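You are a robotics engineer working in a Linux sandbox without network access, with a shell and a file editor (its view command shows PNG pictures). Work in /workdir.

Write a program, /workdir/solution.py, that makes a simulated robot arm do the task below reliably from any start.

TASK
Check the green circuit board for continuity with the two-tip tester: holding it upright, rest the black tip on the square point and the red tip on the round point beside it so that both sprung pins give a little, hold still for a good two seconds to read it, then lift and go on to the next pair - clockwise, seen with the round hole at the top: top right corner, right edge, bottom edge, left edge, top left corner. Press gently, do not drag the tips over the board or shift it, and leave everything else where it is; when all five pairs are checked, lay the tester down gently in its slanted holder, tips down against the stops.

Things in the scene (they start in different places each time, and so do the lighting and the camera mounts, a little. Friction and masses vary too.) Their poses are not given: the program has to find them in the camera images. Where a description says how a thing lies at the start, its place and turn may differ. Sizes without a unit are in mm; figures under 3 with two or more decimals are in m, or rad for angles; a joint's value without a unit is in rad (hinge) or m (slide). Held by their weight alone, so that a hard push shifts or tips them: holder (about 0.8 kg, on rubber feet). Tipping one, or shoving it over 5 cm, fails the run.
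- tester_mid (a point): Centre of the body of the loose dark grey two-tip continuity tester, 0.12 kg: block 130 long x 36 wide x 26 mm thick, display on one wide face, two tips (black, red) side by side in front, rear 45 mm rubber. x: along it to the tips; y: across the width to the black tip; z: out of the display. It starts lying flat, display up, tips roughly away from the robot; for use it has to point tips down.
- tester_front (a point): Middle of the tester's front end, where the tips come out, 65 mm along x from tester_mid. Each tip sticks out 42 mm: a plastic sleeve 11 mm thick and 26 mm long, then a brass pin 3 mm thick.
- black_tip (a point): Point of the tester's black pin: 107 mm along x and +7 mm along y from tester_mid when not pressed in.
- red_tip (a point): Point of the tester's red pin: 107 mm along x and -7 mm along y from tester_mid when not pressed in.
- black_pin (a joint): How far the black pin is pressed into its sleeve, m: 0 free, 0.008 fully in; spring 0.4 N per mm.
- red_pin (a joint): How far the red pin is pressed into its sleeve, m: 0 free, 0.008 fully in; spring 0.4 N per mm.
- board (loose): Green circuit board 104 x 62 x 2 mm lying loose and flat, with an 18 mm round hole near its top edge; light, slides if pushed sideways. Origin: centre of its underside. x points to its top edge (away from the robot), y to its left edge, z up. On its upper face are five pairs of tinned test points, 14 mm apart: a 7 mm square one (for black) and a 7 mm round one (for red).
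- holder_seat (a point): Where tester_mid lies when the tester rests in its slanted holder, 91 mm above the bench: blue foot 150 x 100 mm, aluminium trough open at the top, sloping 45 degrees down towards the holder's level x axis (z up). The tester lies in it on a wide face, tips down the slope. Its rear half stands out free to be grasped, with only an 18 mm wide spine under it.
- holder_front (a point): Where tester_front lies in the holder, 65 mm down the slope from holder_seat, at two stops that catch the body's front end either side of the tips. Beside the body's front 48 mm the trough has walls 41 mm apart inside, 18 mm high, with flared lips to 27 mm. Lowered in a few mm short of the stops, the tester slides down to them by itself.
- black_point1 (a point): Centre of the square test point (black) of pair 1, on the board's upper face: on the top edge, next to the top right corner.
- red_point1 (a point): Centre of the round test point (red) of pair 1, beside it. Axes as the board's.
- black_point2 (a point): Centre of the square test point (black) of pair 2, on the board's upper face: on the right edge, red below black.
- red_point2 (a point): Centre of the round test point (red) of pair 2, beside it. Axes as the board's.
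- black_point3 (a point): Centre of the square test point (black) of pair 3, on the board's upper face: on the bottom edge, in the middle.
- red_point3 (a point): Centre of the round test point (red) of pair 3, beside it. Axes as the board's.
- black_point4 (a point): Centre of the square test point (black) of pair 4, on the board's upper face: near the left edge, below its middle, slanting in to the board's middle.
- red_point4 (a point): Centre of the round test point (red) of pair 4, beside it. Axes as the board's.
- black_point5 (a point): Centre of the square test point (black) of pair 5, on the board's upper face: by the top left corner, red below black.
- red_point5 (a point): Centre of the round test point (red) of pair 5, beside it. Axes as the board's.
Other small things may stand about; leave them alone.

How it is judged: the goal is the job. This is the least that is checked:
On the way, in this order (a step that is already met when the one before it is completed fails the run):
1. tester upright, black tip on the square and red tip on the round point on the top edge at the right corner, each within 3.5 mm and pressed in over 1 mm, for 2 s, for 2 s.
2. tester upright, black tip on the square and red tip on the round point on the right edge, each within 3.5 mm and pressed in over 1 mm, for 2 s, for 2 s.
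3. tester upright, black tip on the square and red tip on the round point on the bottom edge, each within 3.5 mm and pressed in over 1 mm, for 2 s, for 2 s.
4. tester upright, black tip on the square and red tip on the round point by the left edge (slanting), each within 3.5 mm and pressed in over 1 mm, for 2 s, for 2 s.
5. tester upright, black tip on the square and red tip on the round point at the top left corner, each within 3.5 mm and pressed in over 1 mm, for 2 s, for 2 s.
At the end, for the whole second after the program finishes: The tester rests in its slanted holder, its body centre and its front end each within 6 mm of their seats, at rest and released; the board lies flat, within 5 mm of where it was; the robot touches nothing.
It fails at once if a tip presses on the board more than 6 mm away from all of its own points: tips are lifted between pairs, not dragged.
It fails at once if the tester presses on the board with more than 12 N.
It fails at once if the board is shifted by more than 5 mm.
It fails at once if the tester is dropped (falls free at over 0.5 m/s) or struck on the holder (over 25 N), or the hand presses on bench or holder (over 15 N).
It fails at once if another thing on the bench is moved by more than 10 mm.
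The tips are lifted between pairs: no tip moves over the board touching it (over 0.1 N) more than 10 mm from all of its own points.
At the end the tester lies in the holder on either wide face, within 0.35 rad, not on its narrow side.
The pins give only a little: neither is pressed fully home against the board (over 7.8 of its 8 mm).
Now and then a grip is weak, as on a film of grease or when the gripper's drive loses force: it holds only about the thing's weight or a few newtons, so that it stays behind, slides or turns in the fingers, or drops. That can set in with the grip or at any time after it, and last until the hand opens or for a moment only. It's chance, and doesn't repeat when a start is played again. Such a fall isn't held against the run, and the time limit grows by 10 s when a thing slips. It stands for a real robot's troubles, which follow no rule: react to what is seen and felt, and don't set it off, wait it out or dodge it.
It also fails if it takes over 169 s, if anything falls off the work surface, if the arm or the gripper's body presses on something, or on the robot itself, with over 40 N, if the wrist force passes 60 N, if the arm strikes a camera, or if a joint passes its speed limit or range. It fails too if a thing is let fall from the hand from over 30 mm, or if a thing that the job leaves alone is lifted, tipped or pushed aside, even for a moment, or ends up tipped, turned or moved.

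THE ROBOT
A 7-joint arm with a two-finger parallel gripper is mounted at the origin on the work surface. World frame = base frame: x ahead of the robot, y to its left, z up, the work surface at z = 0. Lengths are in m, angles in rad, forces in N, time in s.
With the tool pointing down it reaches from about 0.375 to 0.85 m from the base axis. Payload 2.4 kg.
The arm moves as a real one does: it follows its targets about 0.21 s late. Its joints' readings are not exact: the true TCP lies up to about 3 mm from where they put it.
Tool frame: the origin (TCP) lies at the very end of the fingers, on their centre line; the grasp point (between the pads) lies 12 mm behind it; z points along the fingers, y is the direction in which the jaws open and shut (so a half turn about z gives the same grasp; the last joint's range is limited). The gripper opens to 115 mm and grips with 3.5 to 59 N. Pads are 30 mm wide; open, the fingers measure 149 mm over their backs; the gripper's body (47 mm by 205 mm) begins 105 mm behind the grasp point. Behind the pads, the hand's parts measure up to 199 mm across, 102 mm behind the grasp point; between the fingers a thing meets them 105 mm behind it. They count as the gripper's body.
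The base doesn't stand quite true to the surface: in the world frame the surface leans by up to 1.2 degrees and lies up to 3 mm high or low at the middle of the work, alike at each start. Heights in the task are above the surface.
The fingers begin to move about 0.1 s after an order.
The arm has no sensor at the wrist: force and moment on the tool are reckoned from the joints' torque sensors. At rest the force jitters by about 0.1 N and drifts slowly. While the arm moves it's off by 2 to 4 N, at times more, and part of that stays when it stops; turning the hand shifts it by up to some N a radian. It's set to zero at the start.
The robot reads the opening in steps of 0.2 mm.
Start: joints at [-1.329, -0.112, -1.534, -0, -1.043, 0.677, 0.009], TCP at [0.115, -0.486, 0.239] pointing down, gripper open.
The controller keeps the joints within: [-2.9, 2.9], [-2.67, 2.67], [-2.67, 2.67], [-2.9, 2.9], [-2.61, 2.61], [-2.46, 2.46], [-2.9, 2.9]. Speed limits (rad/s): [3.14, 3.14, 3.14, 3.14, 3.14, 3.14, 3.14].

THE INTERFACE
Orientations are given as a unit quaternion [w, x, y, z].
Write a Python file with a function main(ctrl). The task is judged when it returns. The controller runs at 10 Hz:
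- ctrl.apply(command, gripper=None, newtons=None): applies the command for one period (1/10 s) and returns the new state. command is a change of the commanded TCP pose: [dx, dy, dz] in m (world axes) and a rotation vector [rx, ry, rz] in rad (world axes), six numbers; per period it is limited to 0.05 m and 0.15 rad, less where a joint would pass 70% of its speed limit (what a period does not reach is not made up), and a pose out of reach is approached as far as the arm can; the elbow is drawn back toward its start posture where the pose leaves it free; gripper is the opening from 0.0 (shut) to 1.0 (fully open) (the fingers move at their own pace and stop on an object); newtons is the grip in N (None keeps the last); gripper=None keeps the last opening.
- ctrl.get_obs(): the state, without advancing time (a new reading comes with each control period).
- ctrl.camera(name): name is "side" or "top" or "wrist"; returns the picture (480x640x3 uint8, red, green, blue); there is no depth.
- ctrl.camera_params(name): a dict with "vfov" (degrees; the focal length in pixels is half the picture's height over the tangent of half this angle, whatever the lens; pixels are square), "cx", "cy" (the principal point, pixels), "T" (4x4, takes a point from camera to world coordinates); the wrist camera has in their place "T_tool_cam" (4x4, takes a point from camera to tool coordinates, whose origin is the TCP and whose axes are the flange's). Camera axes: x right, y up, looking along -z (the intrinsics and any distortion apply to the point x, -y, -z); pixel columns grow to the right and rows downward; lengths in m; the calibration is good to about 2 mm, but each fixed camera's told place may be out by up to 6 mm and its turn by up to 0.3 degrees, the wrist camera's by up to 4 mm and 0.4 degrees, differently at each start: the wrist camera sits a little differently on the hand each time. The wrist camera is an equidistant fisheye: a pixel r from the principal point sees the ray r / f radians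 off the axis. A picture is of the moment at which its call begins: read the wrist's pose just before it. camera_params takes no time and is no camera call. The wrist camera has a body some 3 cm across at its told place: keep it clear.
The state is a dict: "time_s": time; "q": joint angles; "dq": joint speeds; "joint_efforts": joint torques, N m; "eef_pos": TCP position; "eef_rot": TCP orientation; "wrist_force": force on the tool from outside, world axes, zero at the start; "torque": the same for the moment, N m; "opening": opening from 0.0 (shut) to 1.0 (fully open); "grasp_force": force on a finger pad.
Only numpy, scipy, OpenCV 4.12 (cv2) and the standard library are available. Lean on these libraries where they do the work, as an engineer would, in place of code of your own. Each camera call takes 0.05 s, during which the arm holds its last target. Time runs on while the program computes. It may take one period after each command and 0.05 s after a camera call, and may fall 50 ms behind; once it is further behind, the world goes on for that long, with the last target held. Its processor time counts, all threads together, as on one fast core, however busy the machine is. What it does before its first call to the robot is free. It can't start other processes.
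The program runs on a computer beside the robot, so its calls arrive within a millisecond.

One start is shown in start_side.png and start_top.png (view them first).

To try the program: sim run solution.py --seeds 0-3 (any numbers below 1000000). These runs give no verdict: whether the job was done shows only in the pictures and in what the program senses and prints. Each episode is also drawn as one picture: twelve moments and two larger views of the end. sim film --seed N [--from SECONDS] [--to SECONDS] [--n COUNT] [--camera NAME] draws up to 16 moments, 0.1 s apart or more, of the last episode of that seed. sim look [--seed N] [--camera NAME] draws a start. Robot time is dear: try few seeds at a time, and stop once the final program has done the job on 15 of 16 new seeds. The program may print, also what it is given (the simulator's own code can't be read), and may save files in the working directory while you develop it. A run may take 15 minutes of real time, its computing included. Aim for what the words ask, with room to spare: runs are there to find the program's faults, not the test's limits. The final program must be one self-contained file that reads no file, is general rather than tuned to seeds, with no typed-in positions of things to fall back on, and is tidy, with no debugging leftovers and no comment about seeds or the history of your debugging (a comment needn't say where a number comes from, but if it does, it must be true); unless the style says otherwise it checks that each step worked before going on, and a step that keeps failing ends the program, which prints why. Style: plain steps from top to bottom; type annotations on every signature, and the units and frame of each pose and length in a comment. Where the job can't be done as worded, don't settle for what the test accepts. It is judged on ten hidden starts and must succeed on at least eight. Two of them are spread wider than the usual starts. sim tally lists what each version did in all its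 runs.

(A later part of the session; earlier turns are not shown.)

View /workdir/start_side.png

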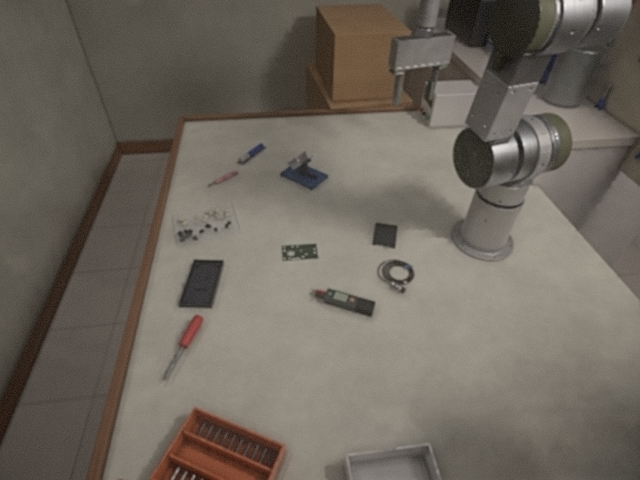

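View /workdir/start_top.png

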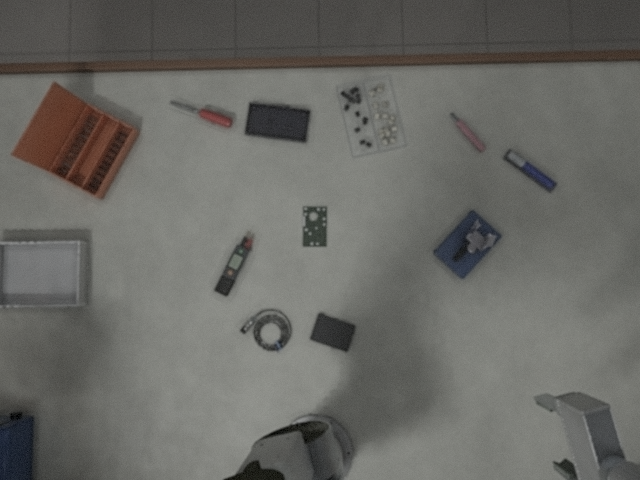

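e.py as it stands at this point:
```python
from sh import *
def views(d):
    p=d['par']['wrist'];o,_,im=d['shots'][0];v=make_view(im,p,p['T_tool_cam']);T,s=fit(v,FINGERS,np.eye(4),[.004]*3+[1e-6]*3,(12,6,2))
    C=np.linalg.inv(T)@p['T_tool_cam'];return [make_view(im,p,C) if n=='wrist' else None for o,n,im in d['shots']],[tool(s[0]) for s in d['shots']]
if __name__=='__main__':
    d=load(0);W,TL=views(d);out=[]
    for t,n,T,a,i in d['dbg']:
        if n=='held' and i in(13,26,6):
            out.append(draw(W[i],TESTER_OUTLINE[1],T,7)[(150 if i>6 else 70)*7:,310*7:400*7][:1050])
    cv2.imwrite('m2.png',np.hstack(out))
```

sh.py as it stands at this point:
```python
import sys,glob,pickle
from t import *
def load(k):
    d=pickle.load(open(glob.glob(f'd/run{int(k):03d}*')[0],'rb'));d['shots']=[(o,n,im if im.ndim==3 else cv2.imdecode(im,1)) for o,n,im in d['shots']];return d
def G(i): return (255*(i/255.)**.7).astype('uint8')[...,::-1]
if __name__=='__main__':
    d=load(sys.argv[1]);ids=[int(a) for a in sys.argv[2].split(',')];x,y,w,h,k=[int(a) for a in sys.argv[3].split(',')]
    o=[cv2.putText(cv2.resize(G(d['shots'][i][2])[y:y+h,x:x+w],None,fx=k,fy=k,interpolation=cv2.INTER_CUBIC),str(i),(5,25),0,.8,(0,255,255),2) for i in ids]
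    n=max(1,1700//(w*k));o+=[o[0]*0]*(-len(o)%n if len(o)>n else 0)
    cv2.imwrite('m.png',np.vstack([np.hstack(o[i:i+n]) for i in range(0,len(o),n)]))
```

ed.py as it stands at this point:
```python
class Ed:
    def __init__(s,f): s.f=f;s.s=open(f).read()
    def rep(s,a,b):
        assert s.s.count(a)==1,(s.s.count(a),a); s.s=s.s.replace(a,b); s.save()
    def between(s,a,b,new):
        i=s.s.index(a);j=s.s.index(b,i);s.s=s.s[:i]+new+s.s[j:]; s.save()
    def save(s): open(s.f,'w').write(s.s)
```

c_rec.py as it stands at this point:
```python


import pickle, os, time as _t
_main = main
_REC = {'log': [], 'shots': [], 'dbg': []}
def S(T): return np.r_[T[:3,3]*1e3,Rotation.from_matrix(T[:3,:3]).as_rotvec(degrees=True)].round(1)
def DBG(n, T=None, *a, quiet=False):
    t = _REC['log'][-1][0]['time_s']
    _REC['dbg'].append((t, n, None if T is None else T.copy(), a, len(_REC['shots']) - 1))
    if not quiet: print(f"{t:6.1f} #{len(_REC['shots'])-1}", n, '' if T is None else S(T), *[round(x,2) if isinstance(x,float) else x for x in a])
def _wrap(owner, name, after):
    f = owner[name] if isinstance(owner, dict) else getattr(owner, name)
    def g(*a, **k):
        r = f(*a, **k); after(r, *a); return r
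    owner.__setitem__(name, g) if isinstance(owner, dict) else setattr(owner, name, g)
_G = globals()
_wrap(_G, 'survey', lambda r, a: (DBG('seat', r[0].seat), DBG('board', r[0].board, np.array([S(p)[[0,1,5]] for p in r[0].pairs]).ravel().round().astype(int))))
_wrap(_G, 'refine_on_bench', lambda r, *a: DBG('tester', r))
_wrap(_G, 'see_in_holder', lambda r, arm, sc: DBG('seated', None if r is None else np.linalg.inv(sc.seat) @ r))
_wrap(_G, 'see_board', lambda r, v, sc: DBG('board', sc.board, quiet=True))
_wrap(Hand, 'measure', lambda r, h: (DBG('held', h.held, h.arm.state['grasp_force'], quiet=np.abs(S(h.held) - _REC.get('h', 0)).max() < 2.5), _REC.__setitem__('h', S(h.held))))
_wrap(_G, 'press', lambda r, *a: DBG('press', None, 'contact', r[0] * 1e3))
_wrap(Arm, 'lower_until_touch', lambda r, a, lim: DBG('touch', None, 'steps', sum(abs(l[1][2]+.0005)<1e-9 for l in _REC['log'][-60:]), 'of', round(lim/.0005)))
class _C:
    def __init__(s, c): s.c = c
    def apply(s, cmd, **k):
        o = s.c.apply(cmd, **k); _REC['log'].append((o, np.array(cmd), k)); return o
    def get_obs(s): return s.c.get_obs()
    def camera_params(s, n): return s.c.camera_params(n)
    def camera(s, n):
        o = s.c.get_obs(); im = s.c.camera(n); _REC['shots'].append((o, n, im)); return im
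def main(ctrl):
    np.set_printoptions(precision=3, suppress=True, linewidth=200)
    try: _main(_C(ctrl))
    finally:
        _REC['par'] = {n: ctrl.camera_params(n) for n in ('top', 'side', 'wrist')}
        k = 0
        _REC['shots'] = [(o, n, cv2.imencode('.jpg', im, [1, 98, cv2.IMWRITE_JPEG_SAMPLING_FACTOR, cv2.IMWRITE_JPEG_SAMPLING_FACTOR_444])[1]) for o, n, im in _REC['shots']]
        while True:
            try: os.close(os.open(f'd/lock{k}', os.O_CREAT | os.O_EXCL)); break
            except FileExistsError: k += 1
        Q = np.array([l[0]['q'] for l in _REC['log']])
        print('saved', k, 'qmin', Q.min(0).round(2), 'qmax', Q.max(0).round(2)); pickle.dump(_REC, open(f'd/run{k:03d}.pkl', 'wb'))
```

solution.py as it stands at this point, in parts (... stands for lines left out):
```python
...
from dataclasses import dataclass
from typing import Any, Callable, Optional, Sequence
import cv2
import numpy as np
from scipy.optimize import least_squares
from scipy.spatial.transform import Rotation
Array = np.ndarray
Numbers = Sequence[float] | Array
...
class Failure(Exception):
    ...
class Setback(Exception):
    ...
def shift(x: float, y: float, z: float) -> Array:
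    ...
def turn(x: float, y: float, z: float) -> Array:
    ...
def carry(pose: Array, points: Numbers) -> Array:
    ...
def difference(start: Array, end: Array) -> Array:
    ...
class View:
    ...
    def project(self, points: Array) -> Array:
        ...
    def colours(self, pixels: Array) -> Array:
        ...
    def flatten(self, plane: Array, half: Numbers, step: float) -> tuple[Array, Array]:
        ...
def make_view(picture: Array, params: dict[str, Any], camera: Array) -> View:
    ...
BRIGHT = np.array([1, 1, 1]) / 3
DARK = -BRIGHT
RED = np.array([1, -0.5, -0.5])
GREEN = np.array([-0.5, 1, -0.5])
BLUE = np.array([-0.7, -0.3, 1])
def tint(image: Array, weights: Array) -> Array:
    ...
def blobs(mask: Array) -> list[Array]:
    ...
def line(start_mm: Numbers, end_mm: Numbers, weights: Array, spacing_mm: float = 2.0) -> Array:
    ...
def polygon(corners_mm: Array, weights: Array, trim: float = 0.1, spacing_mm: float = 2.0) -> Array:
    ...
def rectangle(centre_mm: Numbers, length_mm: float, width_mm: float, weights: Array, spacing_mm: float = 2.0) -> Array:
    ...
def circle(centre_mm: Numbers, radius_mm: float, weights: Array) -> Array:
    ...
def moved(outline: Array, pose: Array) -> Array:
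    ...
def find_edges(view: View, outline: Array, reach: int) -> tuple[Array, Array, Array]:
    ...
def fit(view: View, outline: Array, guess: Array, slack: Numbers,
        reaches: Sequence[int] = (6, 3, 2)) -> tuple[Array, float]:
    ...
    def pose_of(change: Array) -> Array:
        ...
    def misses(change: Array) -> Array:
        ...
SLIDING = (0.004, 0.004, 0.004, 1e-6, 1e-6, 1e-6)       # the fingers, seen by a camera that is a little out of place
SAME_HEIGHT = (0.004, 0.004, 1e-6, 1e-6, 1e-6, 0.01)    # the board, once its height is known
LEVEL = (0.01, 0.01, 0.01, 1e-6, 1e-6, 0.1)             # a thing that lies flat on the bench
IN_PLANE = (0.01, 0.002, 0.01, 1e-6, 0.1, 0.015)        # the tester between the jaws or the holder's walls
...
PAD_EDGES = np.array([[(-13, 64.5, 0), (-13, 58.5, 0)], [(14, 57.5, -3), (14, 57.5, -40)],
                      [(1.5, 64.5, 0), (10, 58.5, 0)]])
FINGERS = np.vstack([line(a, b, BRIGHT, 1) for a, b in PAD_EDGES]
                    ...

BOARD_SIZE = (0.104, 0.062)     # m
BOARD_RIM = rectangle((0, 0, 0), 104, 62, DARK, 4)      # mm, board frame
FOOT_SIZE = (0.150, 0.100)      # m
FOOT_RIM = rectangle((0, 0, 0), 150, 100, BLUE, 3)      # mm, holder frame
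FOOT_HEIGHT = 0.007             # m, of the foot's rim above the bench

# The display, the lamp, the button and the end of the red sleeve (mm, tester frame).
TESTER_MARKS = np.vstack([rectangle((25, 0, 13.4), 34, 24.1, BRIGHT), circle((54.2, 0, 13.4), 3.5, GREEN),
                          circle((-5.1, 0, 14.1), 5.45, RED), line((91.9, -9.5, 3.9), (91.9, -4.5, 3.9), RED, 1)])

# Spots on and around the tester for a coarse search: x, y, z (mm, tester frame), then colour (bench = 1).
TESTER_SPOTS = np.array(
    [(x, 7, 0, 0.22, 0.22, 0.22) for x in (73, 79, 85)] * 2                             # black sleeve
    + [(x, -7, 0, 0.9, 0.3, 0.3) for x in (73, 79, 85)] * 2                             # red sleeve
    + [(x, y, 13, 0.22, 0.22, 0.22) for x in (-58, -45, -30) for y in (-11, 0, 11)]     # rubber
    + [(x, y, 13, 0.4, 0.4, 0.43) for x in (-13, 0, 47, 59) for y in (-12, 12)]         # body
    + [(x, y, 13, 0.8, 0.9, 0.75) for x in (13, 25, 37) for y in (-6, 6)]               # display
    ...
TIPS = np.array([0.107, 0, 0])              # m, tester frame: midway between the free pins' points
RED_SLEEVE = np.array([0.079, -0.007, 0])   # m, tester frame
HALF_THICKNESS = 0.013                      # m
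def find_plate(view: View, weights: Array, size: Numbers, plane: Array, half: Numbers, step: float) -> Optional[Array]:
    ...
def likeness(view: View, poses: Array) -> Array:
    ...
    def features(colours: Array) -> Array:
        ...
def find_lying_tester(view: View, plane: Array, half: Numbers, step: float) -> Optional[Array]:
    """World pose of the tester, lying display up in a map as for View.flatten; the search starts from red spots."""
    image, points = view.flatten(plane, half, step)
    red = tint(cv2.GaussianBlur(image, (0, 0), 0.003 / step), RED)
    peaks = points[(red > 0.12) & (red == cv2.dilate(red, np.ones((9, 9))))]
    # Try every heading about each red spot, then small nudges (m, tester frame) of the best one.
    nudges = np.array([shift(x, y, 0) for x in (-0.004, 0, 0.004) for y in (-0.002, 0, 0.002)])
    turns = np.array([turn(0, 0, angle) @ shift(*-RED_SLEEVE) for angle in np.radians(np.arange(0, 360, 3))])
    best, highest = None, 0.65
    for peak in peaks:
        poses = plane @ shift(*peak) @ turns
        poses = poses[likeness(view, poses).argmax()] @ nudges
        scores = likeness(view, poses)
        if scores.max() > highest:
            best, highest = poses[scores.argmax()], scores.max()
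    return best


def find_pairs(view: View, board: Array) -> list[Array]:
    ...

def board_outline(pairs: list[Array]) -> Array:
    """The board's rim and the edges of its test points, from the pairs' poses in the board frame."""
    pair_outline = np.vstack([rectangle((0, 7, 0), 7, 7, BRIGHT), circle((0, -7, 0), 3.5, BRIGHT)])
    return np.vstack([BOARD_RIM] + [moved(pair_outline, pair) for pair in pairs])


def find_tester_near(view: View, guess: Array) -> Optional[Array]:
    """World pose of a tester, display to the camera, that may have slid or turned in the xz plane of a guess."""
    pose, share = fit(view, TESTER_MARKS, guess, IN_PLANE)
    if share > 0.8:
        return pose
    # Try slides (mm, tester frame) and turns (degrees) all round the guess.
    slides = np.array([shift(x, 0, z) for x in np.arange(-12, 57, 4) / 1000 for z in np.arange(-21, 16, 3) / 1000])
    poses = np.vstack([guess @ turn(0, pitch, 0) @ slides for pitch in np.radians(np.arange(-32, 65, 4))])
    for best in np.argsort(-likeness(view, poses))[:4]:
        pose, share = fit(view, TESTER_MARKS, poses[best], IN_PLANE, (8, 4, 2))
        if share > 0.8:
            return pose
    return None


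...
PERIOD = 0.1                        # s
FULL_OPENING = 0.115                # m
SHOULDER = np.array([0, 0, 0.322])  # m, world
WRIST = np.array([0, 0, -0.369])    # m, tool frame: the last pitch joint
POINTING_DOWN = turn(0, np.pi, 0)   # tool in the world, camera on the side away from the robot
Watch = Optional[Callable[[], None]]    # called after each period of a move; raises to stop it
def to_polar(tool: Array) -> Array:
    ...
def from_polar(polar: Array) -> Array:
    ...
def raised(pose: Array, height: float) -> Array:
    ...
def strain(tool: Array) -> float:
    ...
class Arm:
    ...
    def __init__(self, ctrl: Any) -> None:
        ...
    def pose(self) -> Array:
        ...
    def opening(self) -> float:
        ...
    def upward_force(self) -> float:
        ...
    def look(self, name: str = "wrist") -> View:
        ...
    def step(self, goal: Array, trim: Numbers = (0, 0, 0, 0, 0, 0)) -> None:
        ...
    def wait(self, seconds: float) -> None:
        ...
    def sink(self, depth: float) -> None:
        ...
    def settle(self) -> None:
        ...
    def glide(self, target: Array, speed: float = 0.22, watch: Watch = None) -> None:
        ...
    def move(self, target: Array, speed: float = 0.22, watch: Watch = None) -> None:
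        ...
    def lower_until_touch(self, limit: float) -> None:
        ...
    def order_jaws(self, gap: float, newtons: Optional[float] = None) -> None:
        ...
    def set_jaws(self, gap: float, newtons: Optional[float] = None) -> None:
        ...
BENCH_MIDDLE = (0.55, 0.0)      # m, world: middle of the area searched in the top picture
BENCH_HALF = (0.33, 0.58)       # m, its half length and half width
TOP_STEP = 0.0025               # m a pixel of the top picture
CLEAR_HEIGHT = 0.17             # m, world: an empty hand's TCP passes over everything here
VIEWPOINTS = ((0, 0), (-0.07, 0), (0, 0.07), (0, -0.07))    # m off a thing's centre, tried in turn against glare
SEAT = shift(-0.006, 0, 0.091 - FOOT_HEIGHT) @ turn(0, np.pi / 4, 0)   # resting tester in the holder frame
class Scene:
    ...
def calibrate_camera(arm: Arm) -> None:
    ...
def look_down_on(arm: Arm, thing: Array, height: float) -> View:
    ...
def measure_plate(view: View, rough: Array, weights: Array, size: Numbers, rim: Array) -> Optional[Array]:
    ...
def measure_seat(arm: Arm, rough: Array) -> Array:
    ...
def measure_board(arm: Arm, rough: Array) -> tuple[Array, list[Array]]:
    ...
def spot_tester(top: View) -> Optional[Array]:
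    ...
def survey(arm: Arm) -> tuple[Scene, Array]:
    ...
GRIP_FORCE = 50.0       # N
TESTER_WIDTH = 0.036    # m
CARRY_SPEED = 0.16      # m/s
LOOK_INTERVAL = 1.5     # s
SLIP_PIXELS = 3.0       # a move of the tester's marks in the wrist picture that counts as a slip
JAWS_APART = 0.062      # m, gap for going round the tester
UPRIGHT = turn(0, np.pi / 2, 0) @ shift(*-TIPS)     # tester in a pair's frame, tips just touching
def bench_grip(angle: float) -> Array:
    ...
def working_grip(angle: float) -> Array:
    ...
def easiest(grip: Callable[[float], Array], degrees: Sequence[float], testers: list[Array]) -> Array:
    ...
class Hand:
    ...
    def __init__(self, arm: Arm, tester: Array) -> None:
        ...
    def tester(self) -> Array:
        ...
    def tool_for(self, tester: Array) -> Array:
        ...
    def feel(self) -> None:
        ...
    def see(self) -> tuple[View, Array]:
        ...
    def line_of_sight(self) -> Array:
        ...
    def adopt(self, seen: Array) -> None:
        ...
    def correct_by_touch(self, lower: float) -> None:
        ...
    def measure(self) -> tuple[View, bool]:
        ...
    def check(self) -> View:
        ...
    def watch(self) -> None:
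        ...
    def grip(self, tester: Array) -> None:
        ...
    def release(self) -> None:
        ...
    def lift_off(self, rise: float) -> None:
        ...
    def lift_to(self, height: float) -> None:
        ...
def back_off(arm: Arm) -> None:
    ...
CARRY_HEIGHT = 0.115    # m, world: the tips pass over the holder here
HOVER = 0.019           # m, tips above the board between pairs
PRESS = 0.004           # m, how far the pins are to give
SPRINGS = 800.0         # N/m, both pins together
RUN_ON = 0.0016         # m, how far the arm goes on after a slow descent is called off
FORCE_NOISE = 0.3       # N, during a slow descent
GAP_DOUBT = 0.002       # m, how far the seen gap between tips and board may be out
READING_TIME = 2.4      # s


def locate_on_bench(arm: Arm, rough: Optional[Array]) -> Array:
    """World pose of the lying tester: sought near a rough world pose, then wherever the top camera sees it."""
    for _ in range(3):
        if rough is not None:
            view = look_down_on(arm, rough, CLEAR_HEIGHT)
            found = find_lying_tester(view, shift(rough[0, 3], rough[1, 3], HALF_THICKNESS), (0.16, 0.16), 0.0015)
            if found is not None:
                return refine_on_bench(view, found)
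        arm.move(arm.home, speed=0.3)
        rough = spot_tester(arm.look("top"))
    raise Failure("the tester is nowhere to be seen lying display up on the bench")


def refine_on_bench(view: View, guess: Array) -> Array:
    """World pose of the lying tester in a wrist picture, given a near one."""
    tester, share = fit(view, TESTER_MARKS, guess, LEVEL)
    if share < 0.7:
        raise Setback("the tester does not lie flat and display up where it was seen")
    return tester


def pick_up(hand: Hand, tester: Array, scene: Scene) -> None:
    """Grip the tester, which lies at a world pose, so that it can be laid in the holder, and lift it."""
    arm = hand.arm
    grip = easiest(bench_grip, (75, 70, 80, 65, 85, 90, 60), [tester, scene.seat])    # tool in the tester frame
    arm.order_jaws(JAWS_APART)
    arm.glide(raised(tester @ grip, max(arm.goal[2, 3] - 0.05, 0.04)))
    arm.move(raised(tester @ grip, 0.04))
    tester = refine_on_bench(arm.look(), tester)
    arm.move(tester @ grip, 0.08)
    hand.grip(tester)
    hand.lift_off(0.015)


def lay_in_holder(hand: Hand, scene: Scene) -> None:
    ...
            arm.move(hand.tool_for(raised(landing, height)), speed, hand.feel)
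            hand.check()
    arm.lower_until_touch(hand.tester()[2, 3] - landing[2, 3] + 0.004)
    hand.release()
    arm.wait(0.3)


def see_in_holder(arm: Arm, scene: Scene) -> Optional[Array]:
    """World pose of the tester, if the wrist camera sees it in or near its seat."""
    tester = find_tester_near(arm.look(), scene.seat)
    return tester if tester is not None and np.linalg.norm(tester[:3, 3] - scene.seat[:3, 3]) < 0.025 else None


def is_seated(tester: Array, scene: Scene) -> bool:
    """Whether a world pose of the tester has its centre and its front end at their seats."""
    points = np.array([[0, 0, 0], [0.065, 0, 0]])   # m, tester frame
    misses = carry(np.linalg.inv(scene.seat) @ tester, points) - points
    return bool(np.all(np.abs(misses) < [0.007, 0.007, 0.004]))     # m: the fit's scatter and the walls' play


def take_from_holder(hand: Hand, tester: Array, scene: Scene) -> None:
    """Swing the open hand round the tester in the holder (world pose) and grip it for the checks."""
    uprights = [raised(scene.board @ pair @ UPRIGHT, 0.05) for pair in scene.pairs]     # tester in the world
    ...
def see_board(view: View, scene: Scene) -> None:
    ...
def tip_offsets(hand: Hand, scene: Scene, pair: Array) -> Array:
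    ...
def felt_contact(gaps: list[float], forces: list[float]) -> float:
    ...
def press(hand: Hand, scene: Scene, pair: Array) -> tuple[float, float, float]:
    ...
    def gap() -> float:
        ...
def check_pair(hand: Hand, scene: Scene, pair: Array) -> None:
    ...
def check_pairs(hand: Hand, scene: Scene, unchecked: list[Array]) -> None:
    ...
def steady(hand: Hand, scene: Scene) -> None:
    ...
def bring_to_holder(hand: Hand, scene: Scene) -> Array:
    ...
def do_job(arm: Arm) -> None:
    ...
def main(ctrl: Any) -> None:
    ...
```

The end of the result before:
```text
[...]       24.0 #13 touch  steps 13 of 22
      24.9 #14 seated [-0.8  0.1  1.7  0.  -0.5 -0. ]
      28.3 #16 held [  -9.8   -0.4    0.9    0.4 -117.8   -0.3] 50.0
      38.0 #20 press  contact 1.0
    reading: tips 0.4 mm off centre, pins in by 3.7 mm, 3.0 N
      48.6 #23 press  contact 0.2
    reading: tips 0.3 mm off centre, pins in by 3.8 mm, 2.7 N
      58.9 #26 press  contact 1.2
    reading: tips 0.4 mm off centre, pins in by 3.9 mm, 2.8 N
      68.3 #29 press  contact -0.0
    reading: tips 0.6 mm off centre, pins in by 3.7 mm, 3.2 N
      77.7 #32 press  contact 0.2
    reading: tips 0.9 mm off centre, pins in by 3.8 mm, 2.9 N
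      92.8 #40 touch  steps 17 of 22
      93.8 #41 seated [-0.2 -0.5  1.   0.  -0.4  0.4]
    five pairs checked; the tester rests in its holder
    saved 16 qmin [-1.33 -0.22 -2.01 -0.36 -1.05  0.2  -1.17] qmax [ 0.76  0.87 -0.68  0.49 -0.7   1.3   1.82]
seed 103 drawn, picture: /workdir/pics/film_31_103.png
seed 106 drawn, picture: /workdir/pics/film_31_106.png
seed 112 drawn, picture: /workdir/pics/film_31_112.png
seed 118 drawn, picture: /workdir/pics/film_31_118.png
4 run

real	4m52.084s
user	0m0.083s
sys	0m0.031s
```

```bash
cd /workdir; python3 - <<'E'
from e import *
d=load(15)
for t,n,T,a,i in d['dbg']:
    if T is not None: print(round(t,1),i,n,S(T),a if n=='held' else '')
print([(i,s[1],round(s[0]['time_s'],1)) for i,s in enumerate(d['shots'])])
print([(round(l[0]['time_s'],1),round(l[0]['opening']*115,1),round(l[0]['grasp_force'],1)) for l in d['log'] if 17<l[0]['time_s']<23][::2])
E
python3 sh.py 15 8,9,10,11,12,13,14,15,16,17 250,50,170,330,2
```

View /workdir/m.png

```text
6.1 3 seat [529.8 292.8  94.6   0.   45.   12.1] 
6.1 3 board [563.9 -44.6   0.7   0.    0.  -53.7] 
9.3 4 tester [ 582.7 -174.9    9.9   -0.     0.    14.3] 
11.8 5 tester [ 581.8 -175.3   10.     0.     0.    14.3] 
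14.3 7 held [  -8.6    0.2   -1.4  180.   -15.4 -180. ] (49.99943420290947,)
15.8 8 held [  -8.6    0.2   -1.5 -180.   -15.5  180. ] (49.99910965561867,)
17.4 9 held [  -8.3   -0.     0.7 -180.   -14.2  180. ] (50.00074356794357,)
22.0 14 held [  -7.7   -0.6    5.2 -180.   -11.7  179.8] (50.00033184885979,)
23.2 15 held [  -7.9   -0.6    4.7 -179.9  -11.9  179.7] (49.99932110309601,)
[(0, 'wrist', 0.1), (1, 'top', 0.1), (2, 'wrist', 4.2), (3, 'wrist', 6.1), (4, 'wrist', 9.3), (5, 'wrist', 11.8), (6, 'wrist', 13.6), (7, 'wrist', 14.3), (8, 'wrist', 15.8), (9, 'wrist', 17.4), (10, 'wrist', 19.9), (11, 'wrist', 20.3), (12, 'wrist', 20.7), (13, 'wrist', 21.2), (14, 'wrist', 22.0), (15, 'wrist', 23.2), (16, 'wrist', 26.6), (17, 'wrist', 27.6), (18, 'wrist', 31.7), (19, 'top', 35.8), (20, 'top', 36.5), (21, 'top', 37.1)]
[(17.1, 35.6, 50.0), (17.3, 35.6, 50.0), (17.6, 35.6, 50.0), (17.8, 35.6, 50.0), (17.9, 35.6, 50.0), (18.1, 35.6, 50.0), (18.4, 35.6, 50.0), (18.6, 35.6, 50.0), (18.8, 35.6, 50.0), (18.9, 35.6, 50.0), (19.1, 35.6, 50.0), (19.4, 35.6, 50.0), (19.6, 35.6, 50.0), (19.8, 35.6, 50.0), (20.1, 35.6, 50.0), (20.3, 35.6, 50.0), (20.6, 35.6, 50.0), (21.0, 35.6, 50.0), (21.2, 35.6, 50.0), (21.5, 35.6, 50.0), (21.7, 35.6, 50.0), (21.9, 35.6, 50.0), (22.2, 35.6, 50.0), (22.4, 35.6, 50.0), (22.6, 35.6, 50.0), (22.8, 35.6, 50.0), (23.0, 35.6, 50.0)]
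```

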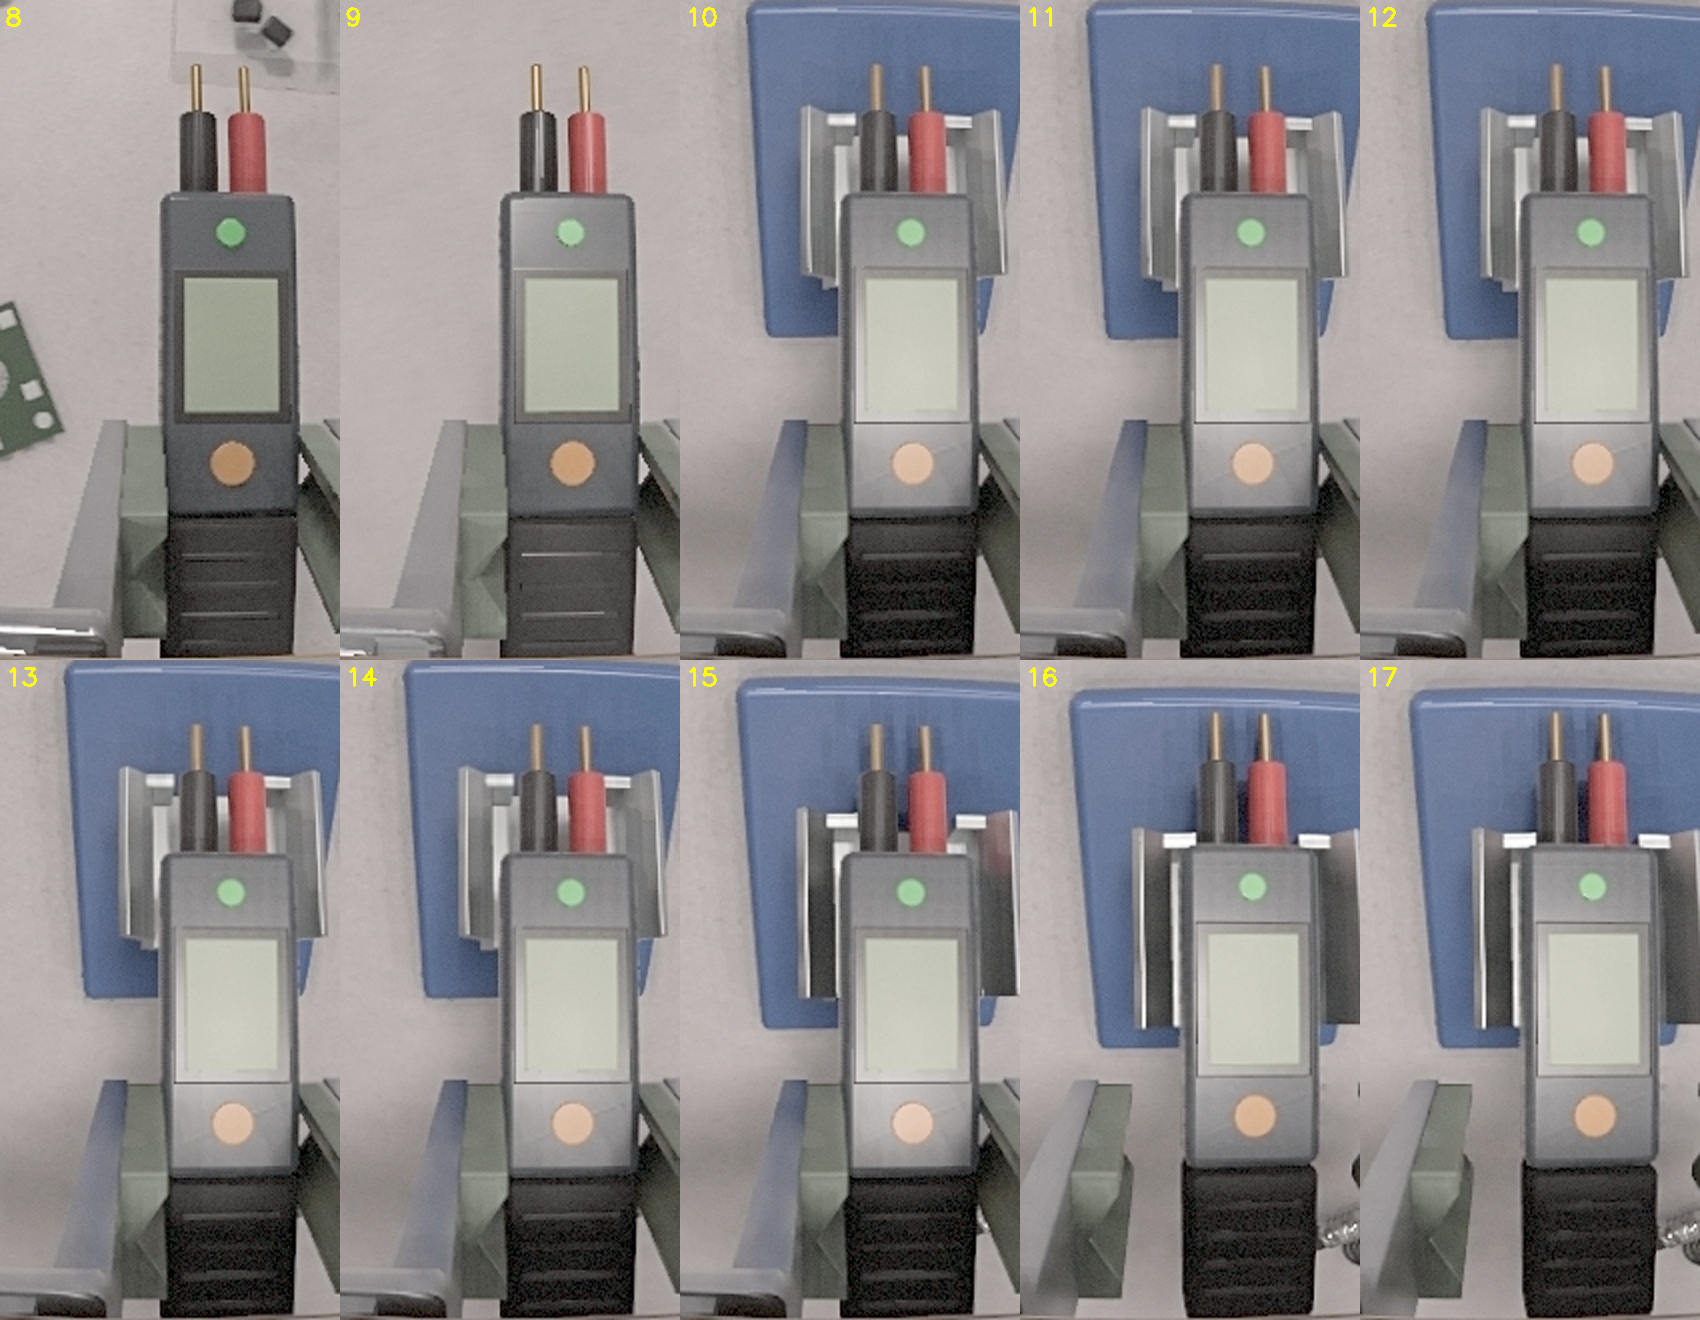

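```bash
cd /workdir; cat > e11.py <<'E'
from e import *
import solution as M
from collections import defaultdict
def marks(w): 
    m=M.TESTER_MARKS.copy();n=len(rectangle((25,0,13.4),34,24.1,BRIGHT));m[:n,6:]=w;return m
V={'bright':marks(BRIGHT),'g2':marks(2*GREEN),'g2b.15':marks(2*GREEN+.15*BRIGHT),'g2b.3':marks(2*GREEN+.3*BRIGHT),'g3b.3':marks(3*GREEN+.3*BRIGHT)}
R=defaultdict(list);Z=defaultdict(list)
for k in (3,4,5,6,7,8,9,10,13,14,16,17,18):
    d=load(k);W,TL=views(d);z=defaultdict(list)
    ts=[t for t,n,T,a,i in d['dbg'] if n=='board' and not a][-10:]
    for t,n,T,a,i in d['dbg']:
        if n=='held':
            for v,m in V.items():
                G_,s=fit(W[i],m,T,IN_PLANE);R[v].append(s)
                if ts[0]<=t<=ts[-1]:
                    tip=carry(G_,TIPS);z[v].append(np.r_[W[i].project(tip),np.linalg.norm(tip-W[i].camera[:3,3])*1e3])
    for v in V: Z[v].append(np.r_[np.std(z[v],0),np.mean(z[v],0)-np.mean(z['bright'],0)])
for v in V: print(v,np.percentile(R[v],[0,1,5,50]),np.mean(Z[v],0),np.std(Z[v],0)[3:])
d=load(15);W,TL=views(d);H=[T for t,n,T,a,i in d['dbg'] if n=='held'][0];seat=d['dbg'][0][2]
for i in (8,9,10,12,14,15,16,17):
    print(i,end=' ')
    for v,m in V.items():
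        G_,s=fit(W[i],m,H if i<16 else np.linalg.inv(TL[i])@seat,IN_PLANE);print(v,round(s,2),S(G_ if i<16 else np.linalg.inv(seat)@TL[i]@G_)[[0,2,4]],end=' ')
    print(M.likeness(W[i],H[None]))
E
python3 e11.py
```

```text
bright [0.857 0.911 0.948 1.   ] [0.247 0.249 0.428 0.    0.    0.   ] [0. 0. 0.]
g2 [0.286 0.338 0.371 0.896] [ 0.444  0.303  2.242 -0.039 -0.093  1.159] [0.134 0.14  1.911]
g2b.15 [0.688 0.766 0.865 1.   ] [ 0.302  0.236  0.932 -0.024 -0.012 -0.114] [0.073 0.071 0.683]
g2b.3 [0.896 0.898 0.948 1.   ] [ 0.265  0.246  0.643 -0.01  -0.002 -0.072] [0.044 0.027 0.406]
g3b.3 [0.87  0.911 0.948 1.   ] [ 0.276  0.239  0.792 -0.009 -0.003 -0.1  ] [0.06  0.041 0.571]
8 bright 1.0 [ -8.5  -2.  -15.4] g2 0.99 [ -8.4  -1.  -15. ] g2b.15 1.0 [ -8.5  -1.7 -15.3] g2b.3 1.0 [ -8.5  -1.8 -15.3] g3b.3 1.0 [ -8.5  -1.7 -15.3] [0.822]
9 bright 1.0 [ -8.3   0.5 -14.3] g2 0.99 [ -8.5  -2.2 -15.4] g2b.15 1.0 [ -8.4  -0.7 -14.8] g2b.3 1.0 [ -8.3  -0.3 -14.6] g3b.3 1.0 [ -8.4  -0.7 -14.8] [0.748]
10 bright 0.78 [ -8.    5.9 -11.6] g2 1.0 [ -8.5  -1.7 -14.6] g2b.15 0.95 [ -8.1   2.4 -13. ] g2b.3 0.95 [ -8.1   3.3 -12.5] g3b.3 0.95 [ -8.1   3.  -12.7] [0.686]
12 bright 0.74 [ -9.3 -16.4 -19.3] g2 1.0 [ -8.5  -2.  -15.2] g2b.15 0.96 [ -8.2   1.9 -13.4] g2b.3 0.94 [ -8.1   3.  -12.9] g3b.3 0.95 [ -8.1   2.4 -13. ] [0.684]
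14 bright 0.81 [ -7.9   5.8 -11.9] g2 0.94 [ -8.6  -2.6 -15.1] g2b.15 0.92 [ -8.1   2.6 -13.1] g2b.3 0.92 [ -8.1   2.4 -13.1] g3b.3 0.92 [ -8.1   2.6 -13. ] [0.687]
15 bright 0.81 [ -8.    5.1 -12.3] g2 0.96 [ -8.4  -1.9 -14.6] g2b.15 0.9 [ -8.2   2.3 -13.3] g2b.3 0.88 [ -8.1   3.6 -12.9] g3b.3 0.88 [ -8.1   2.8 -13.1] [0.615]
16 bright 0.81 [-0.8 -4.2 -2.8] g2 0.97 [-1.5  0.  -0.9] g2b.15 0.96 [-1.  -2.8 -2.2] g2b.3 0.96 [-0.9 -3.6 -2.5] g3b.3 0.96 [-0.9 -3.3 -2.4] [0.617]
17 bright 0.79 [-0.8 -4.2 -2.9] g2 0.94 [-1.3 -0.4 -1.1] g2b.15 0.99 [-1.  -2.7 -2.2] g2b.3 0.94 [-0.9 -3.1 -2.5] g3b.3 0.96 [-0.9 -3.1 -2.5] [0.619]
```

```bash
cd /workdir; cat > e12.py <<'E'
from e import *
import solution as M
n=len(rectangle((25,0,13.4),34,24.1,BRIGHT))
A=M.TESTER_MARKS;B=A.copy();B[:n,6:]=2*GREEN;rows=[]
for k in (3,4,5,6,7,8,9,10,13,14,15,16,17,18):
    d=load(k);W,TL=views(d)
    for t,nm,T,a,i in d['dbg']:
        if nm in('held','tester'):
            T=T if nm=='held' else np.linalg.inv(TL[i])@T;sl=IN_PLANE if nm=='held' else LEVEL
            Ga,sa=fit(W[i],A,T,sl);Gb,sb=fit(W[i],B,T,sl);c=W[i].camera[:3,3]
            ca=np.median(find_edges(W[i],moved(A,Ga),2)[2][:n]);cb=np.median(find_edges(W[i],moved(B,Ga),2)[2][:n])
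            rows.append((k,i,nm=='tester',sa,sb,ca,cb,(np.linalg.norm(Ga[:3,3]-c)-np.linalg.norm(Gb[:3,3]-c))*1e3))
r=np.array(rows)
for lo,hi in((0,1),(1,1.5),(1.5,2),(2,2.5),(2.5,3),(3,4),(4,99)):
    m=(r[:,5]/r[:,6]>=lo)&(r[:,5]/r[:,6]<hi)
    if m.any(): print(lo,hi,m.sum(),'sa',r[m,3].min().round(2),'sb',r[m,4].min().round(2),np.median(r[m,4]).round(2),'dz',r[m,7].mean().round(2),r[m,7].std().round(2))
print(r[r[:,2]==1][:,[0,3,4,5,6,7]]);print(r[r[:,0]==15])
E
python3 e12.py
```

```text
3 4 2 sa 0.81 sb 0.94 0.94 dz 7.86 0.65
4 99 550 sa 0.86 sb 0.29 0.91 dz -0.32 3.11
[[ 3.     1.     1.     0.434  0.077  0.945]
 [ 3.     1.     1.     0.465  0.075  0.041]
 [ 3.     1.     1.     0.439  0.077 -0.359]
 [ 3.     1.     0.948  0.479  0.075 -0.211]
 [ 4.     1.     1.     0.45   0.071  0.187]
 [ 4.     0.987  0.987  0.359  0.059  0.332]
 [ 5.     0.987  0.987  0.446  0.071 -1.385]
 [ 5.     0.987  1.     0.434  0.071 -1.882]
 [ 6.     1.     0.987  0.457  0.064 -1.09 ]
 [ 6.     1.     0.857  0.322  0.045 -1.41 ]
 [ 7.     1.     0.987  0.47   0.063 -0.607]
 [ 7.     1.     0.987  0.453  0.067 -0.065]
 [ 8.     1.     1.     0.396  0.067  1.651]
 [ 8.     0.987  0.935  0.386  0.063  1.367]
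 [ 9.     1.     1.     0.453  0.073 -0.268]
 [ 9.     0.987  1.     0.438  0.074 -1.771]
 [10.     0.987  0.974  0.44   0.07   0.077]
 [10.     0.987  0.987  0.356  0.058 -0.498]
 [13.     1.     1.     0.33   0.07   2.048]
 [13.     1.     1.     0.328  0.063  1.176]
 [13.     1.     1.     0.377  0.065  1.93 ]
 [13.     1.     0.987  0.353  0.063  2.662]
 [14.     1.     0.974  0.367  0.067 -3.721]
 [14.     1.     1.     0.354  0.065 -0.782]
 [14.     1.     1.     0.357  0.07  -1.841]
 [14.     1.     1.     0.39   0.066 -0.192]
 [15.     1.     1.     0.484  0.085 -0.155]
 [15.     1.     1.     0.466  0.073 -0.457]
 [16.     1.     0.974  0.479  0.072  0.559]
 [16.     0.987  0.987  0.421  0.067 -0.739]
 [17.     1.     0.896  0.325  0.047  2.725]
 [17.     1.     0.818  0.312  0.046  1.437]
 [18.     1.     0.896  0.379  0.05   1.332]
 [18.     0.987  0.74   0.372  0.046  0.947]]
[[15.     4.     1.     1.     1.     0.484  0.085 -0.155]
 [15.     5.     1.     1.     1.     0.466  0.073 -0.457]
 [15.     7.     0.     0.987  1.     0.492  0.08  -0.881]
 [15.     8.     0.     1.     0.987  0.492  0.079 -1.12 ]
 [15.     9.     0.     1.     0.961  0.386  0.075  2.565]
 [15.    14.     0.     0.805  0.935  0.192  0.05   8.517]
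 [15.    15.     0.     0.805  0.948  0.212  0.055  7.209]]
```

```bash
cd /workdir; python3 - <<'E'
from ed import Ed
e=Ed('solution.py')
e.between("# The display, the lamp, the button","# Spots on and around",'''# The lamp, the button and the end of the red sleeve (mm, tester frame).
TESTER_MARKS = np.vstack([circle((54.2, 0, 13.4), 3.5, GREEN), circle((-5.1, 0, 14.1), 5.45, RED),
                          line((91.9, -9.5, 3.9), (91.9, -4.5, 3.9), RED, 1)])

# The marks with the display by its brightness; by its green tint, which outlasts glare; and without the display.
# Each outline comes with the trust put in a fit of it.
TESTER_OUTLINES = [(np.vstack([TESTER_MARKS, rectangle((25, 0, 13.4), 34, 24.1, BRIGHT)]), 1.0),
                   (np.vstack([TESTER_MARKS, rectangle((25, 0, 13.4), 34, 24.1, 3 * GREEN)]), 0.98),
                   (TESTER_MARKS, 0.85)]

''')
e.rep("def find_tester_near(",'''def fit_tester(view: View, guess: Array, slack: Numbers, reaches: Sequence[int] = (6, 3, 2)) -> tuple[Array, float]:
    """As fit, with whichever of the tester's outlines suits the light best."""
    best, highest = guess, 0.0
    for outline, trust in TESTER_OUTLINES:
        if trust > highest:
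            pose, share = fit(view, outline, guess, slack, reaches)
            if trust * share > highest:
                best, highest = pose, trust * share
    return best, highest


def find_tester_near(''')
e.rep("fit(view, TESTER_MARKS, guess, IN_PLANE)","fit_tester(view, guess, IN_PLANE)")
e.rep("fit(view, TESTER_MARKS, poses[best], IN_PLANE, (8, 4, 2))","fit_tester(view, poses[best], IN_PLANE, (8, 4, 2))")
e.between("def locate_on_bench","def pick_up",'''def locate_on_bench(arm: Arm, rough: Optional[Array]) -> Array:
    """World pose of the lying tester: sought near a rough world pose, then wherever the top camera sees it."""
    for x, y in VIEWPOINTS:
        if rough is not None:
            view = look_down_on(arm, shift(x, y, 0) @ rough, CLEAR_HEIGHT)
            found = find_lying_tester(view, shift(rough[0, 3], rough[1, 3], HALF_THICKNESS), (0.16, 0.16), 0.0015)
            if found is not None:
                tester, share = fit_tester(view, found, LEVEL)
                if share > 0.75:
                    return tester
                continue
        arm.move(arm.home, speed=0.3)
        rough = spot_tester(arm.look("top"))
    raise Failure("the tester is nowhere to be seen lying display up on the bench")


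''')
e.rep("""    tester = refine_on_bench(arm.look(), tester)
""","""    closer, share = fit_tester(arm.look(), tester, LEVEL)
    if share > 0.86:    # a fit without the display would not tell the height
        tester = closer
""")
e.rep("best, highest = None, 0.65","best, highest = None, 0.6")
e.between("def see_in_holder","def is_seated",'''def see_in_holder(arm: Arm, scene: Scene) -> Optional[Array]:
    """World pose of the tester if it is in or near its seat, as seen from here or else from straight above."""
    tester = find_tester_near(arm.look(), scene.seat)
    if tester is None:
        arm.glide(raised(arm.goal, 0.03), 0.12)
        arm.move(raised(scene.seat @ working_grip(np.pi / 4), 0.06))
        tester = find_tester_near(arm.look(), scene.seat)
    return tester if tester is not None and np.linalg.norm(tester[:3, 3] - scene.seat[:3, 3]) < 0.025 else None


''')
e=Ed('c_rec.py');e.rep("_wrap(_G, 'refine_on_bench'","_wrap(_G, 'locate_on_bench'")
E
awk 'length>120{print FILENAME": "FNR}' solution.py
cat > e13.py <<'E'
from e import *
import solution as M,time
d=load(15);W,TL=views(d);H=[T for t,n,T,a,i in d['dbg'] if n=='held'][0];seat=d['dbg'][0][2]
for i in range(6,18):
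    G_=M.find_tester_near(W[i],H if i<16 else np.linalg.inv(TL[i])@seat);print(i,S(G_ if i<16 else np.linalg.inv(seat)@TL[i]@G_))
# search from wrong guesses, and on pictures with no tester in the hand
rng=np.random.default_rng(0);err=[];tt=[]
for k in (7,8,16,17):
    d=load(k);W,TL=views(d);Hs=[(T,i) for t,n,T,a,i in d['dbg'] if n=='held']
    for T,i in Hs[::2]:
        g=T@np.linalg.inv(turn(0,rng.uniform(-.3,.4),0)@shift(rng.uniform(-.005,.035),0,rng.uniform(-.012,.008)));t=time.time();G_=M.find_tester_near(W[i],g);tt.append(time.time()-t)
        err.append(-1 if G_ is None else np.linalg.norm(carry(G_,TIPS)-carry(T,TIPS))*1e3)
    print([M.find_tester_near(W[i],Hs[j][0]) is None for i in (0,2,3) for j in (0,-1)])
print(np.round(err),max(tt))
E
python3 e13.py
```

```text
6 [  -8.5    0.1   -1.7 -179.9  -15.3  179.8]
7 [  -8.5    0.3   -1.9  180.   -15.4 -180. ]
8 [  -8.5    0.2   -2.  -180.   -15.4  179.9]
9 [  -8.3   -0.     0.5 -180.   -14.3  179.9]
10 [  -8.5    0.3   -1.7 -180.   -14.6  180. ]
11 [  -8.4    0.4   -2.   180.   -14.9 -179.9]
12 [  -8.5    0.4   -2.   180.   -15.2 -179.9]
13 [  -8.4    0.3   -2.1 -180.   -14.7  179.9]
14 [  -8.6    0.5   -2.7  180.   -15.2 -179.9]
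15 [  -8.4    0.4   -1.9  180.   -14.6 -180. ]
16 [-1.5 -0.4  0.  -0.  -0.9  0.3]
17 [-1.3 -0.3 -0.5 -0.  -1.1  0.2]
[True, True, True, True, True, True]
[True, True, True, True, True, True]
[True, True, True, True, True, True]
[True, True, True, True, True, True]
[1. 0. 1. 1. 1. 0. 1. 1. 1. 2. 2. 1. 1. 1. 1. 5. 1. 1. 0. 1. 1. 1. 1. 1. 2. 1. 4. 0. 0. 1. 1. 1. 0. 0. 0. 0. 0. 0. 1. 2. 1. 2. 2. 2. 2. 2. 5. 1. 1. 1. 1. 1. 1.
 1. 0. 1. 1. 0. 1. 1. 2. 2. 1. 1. 1. 1.] 0.4933466911315918
```

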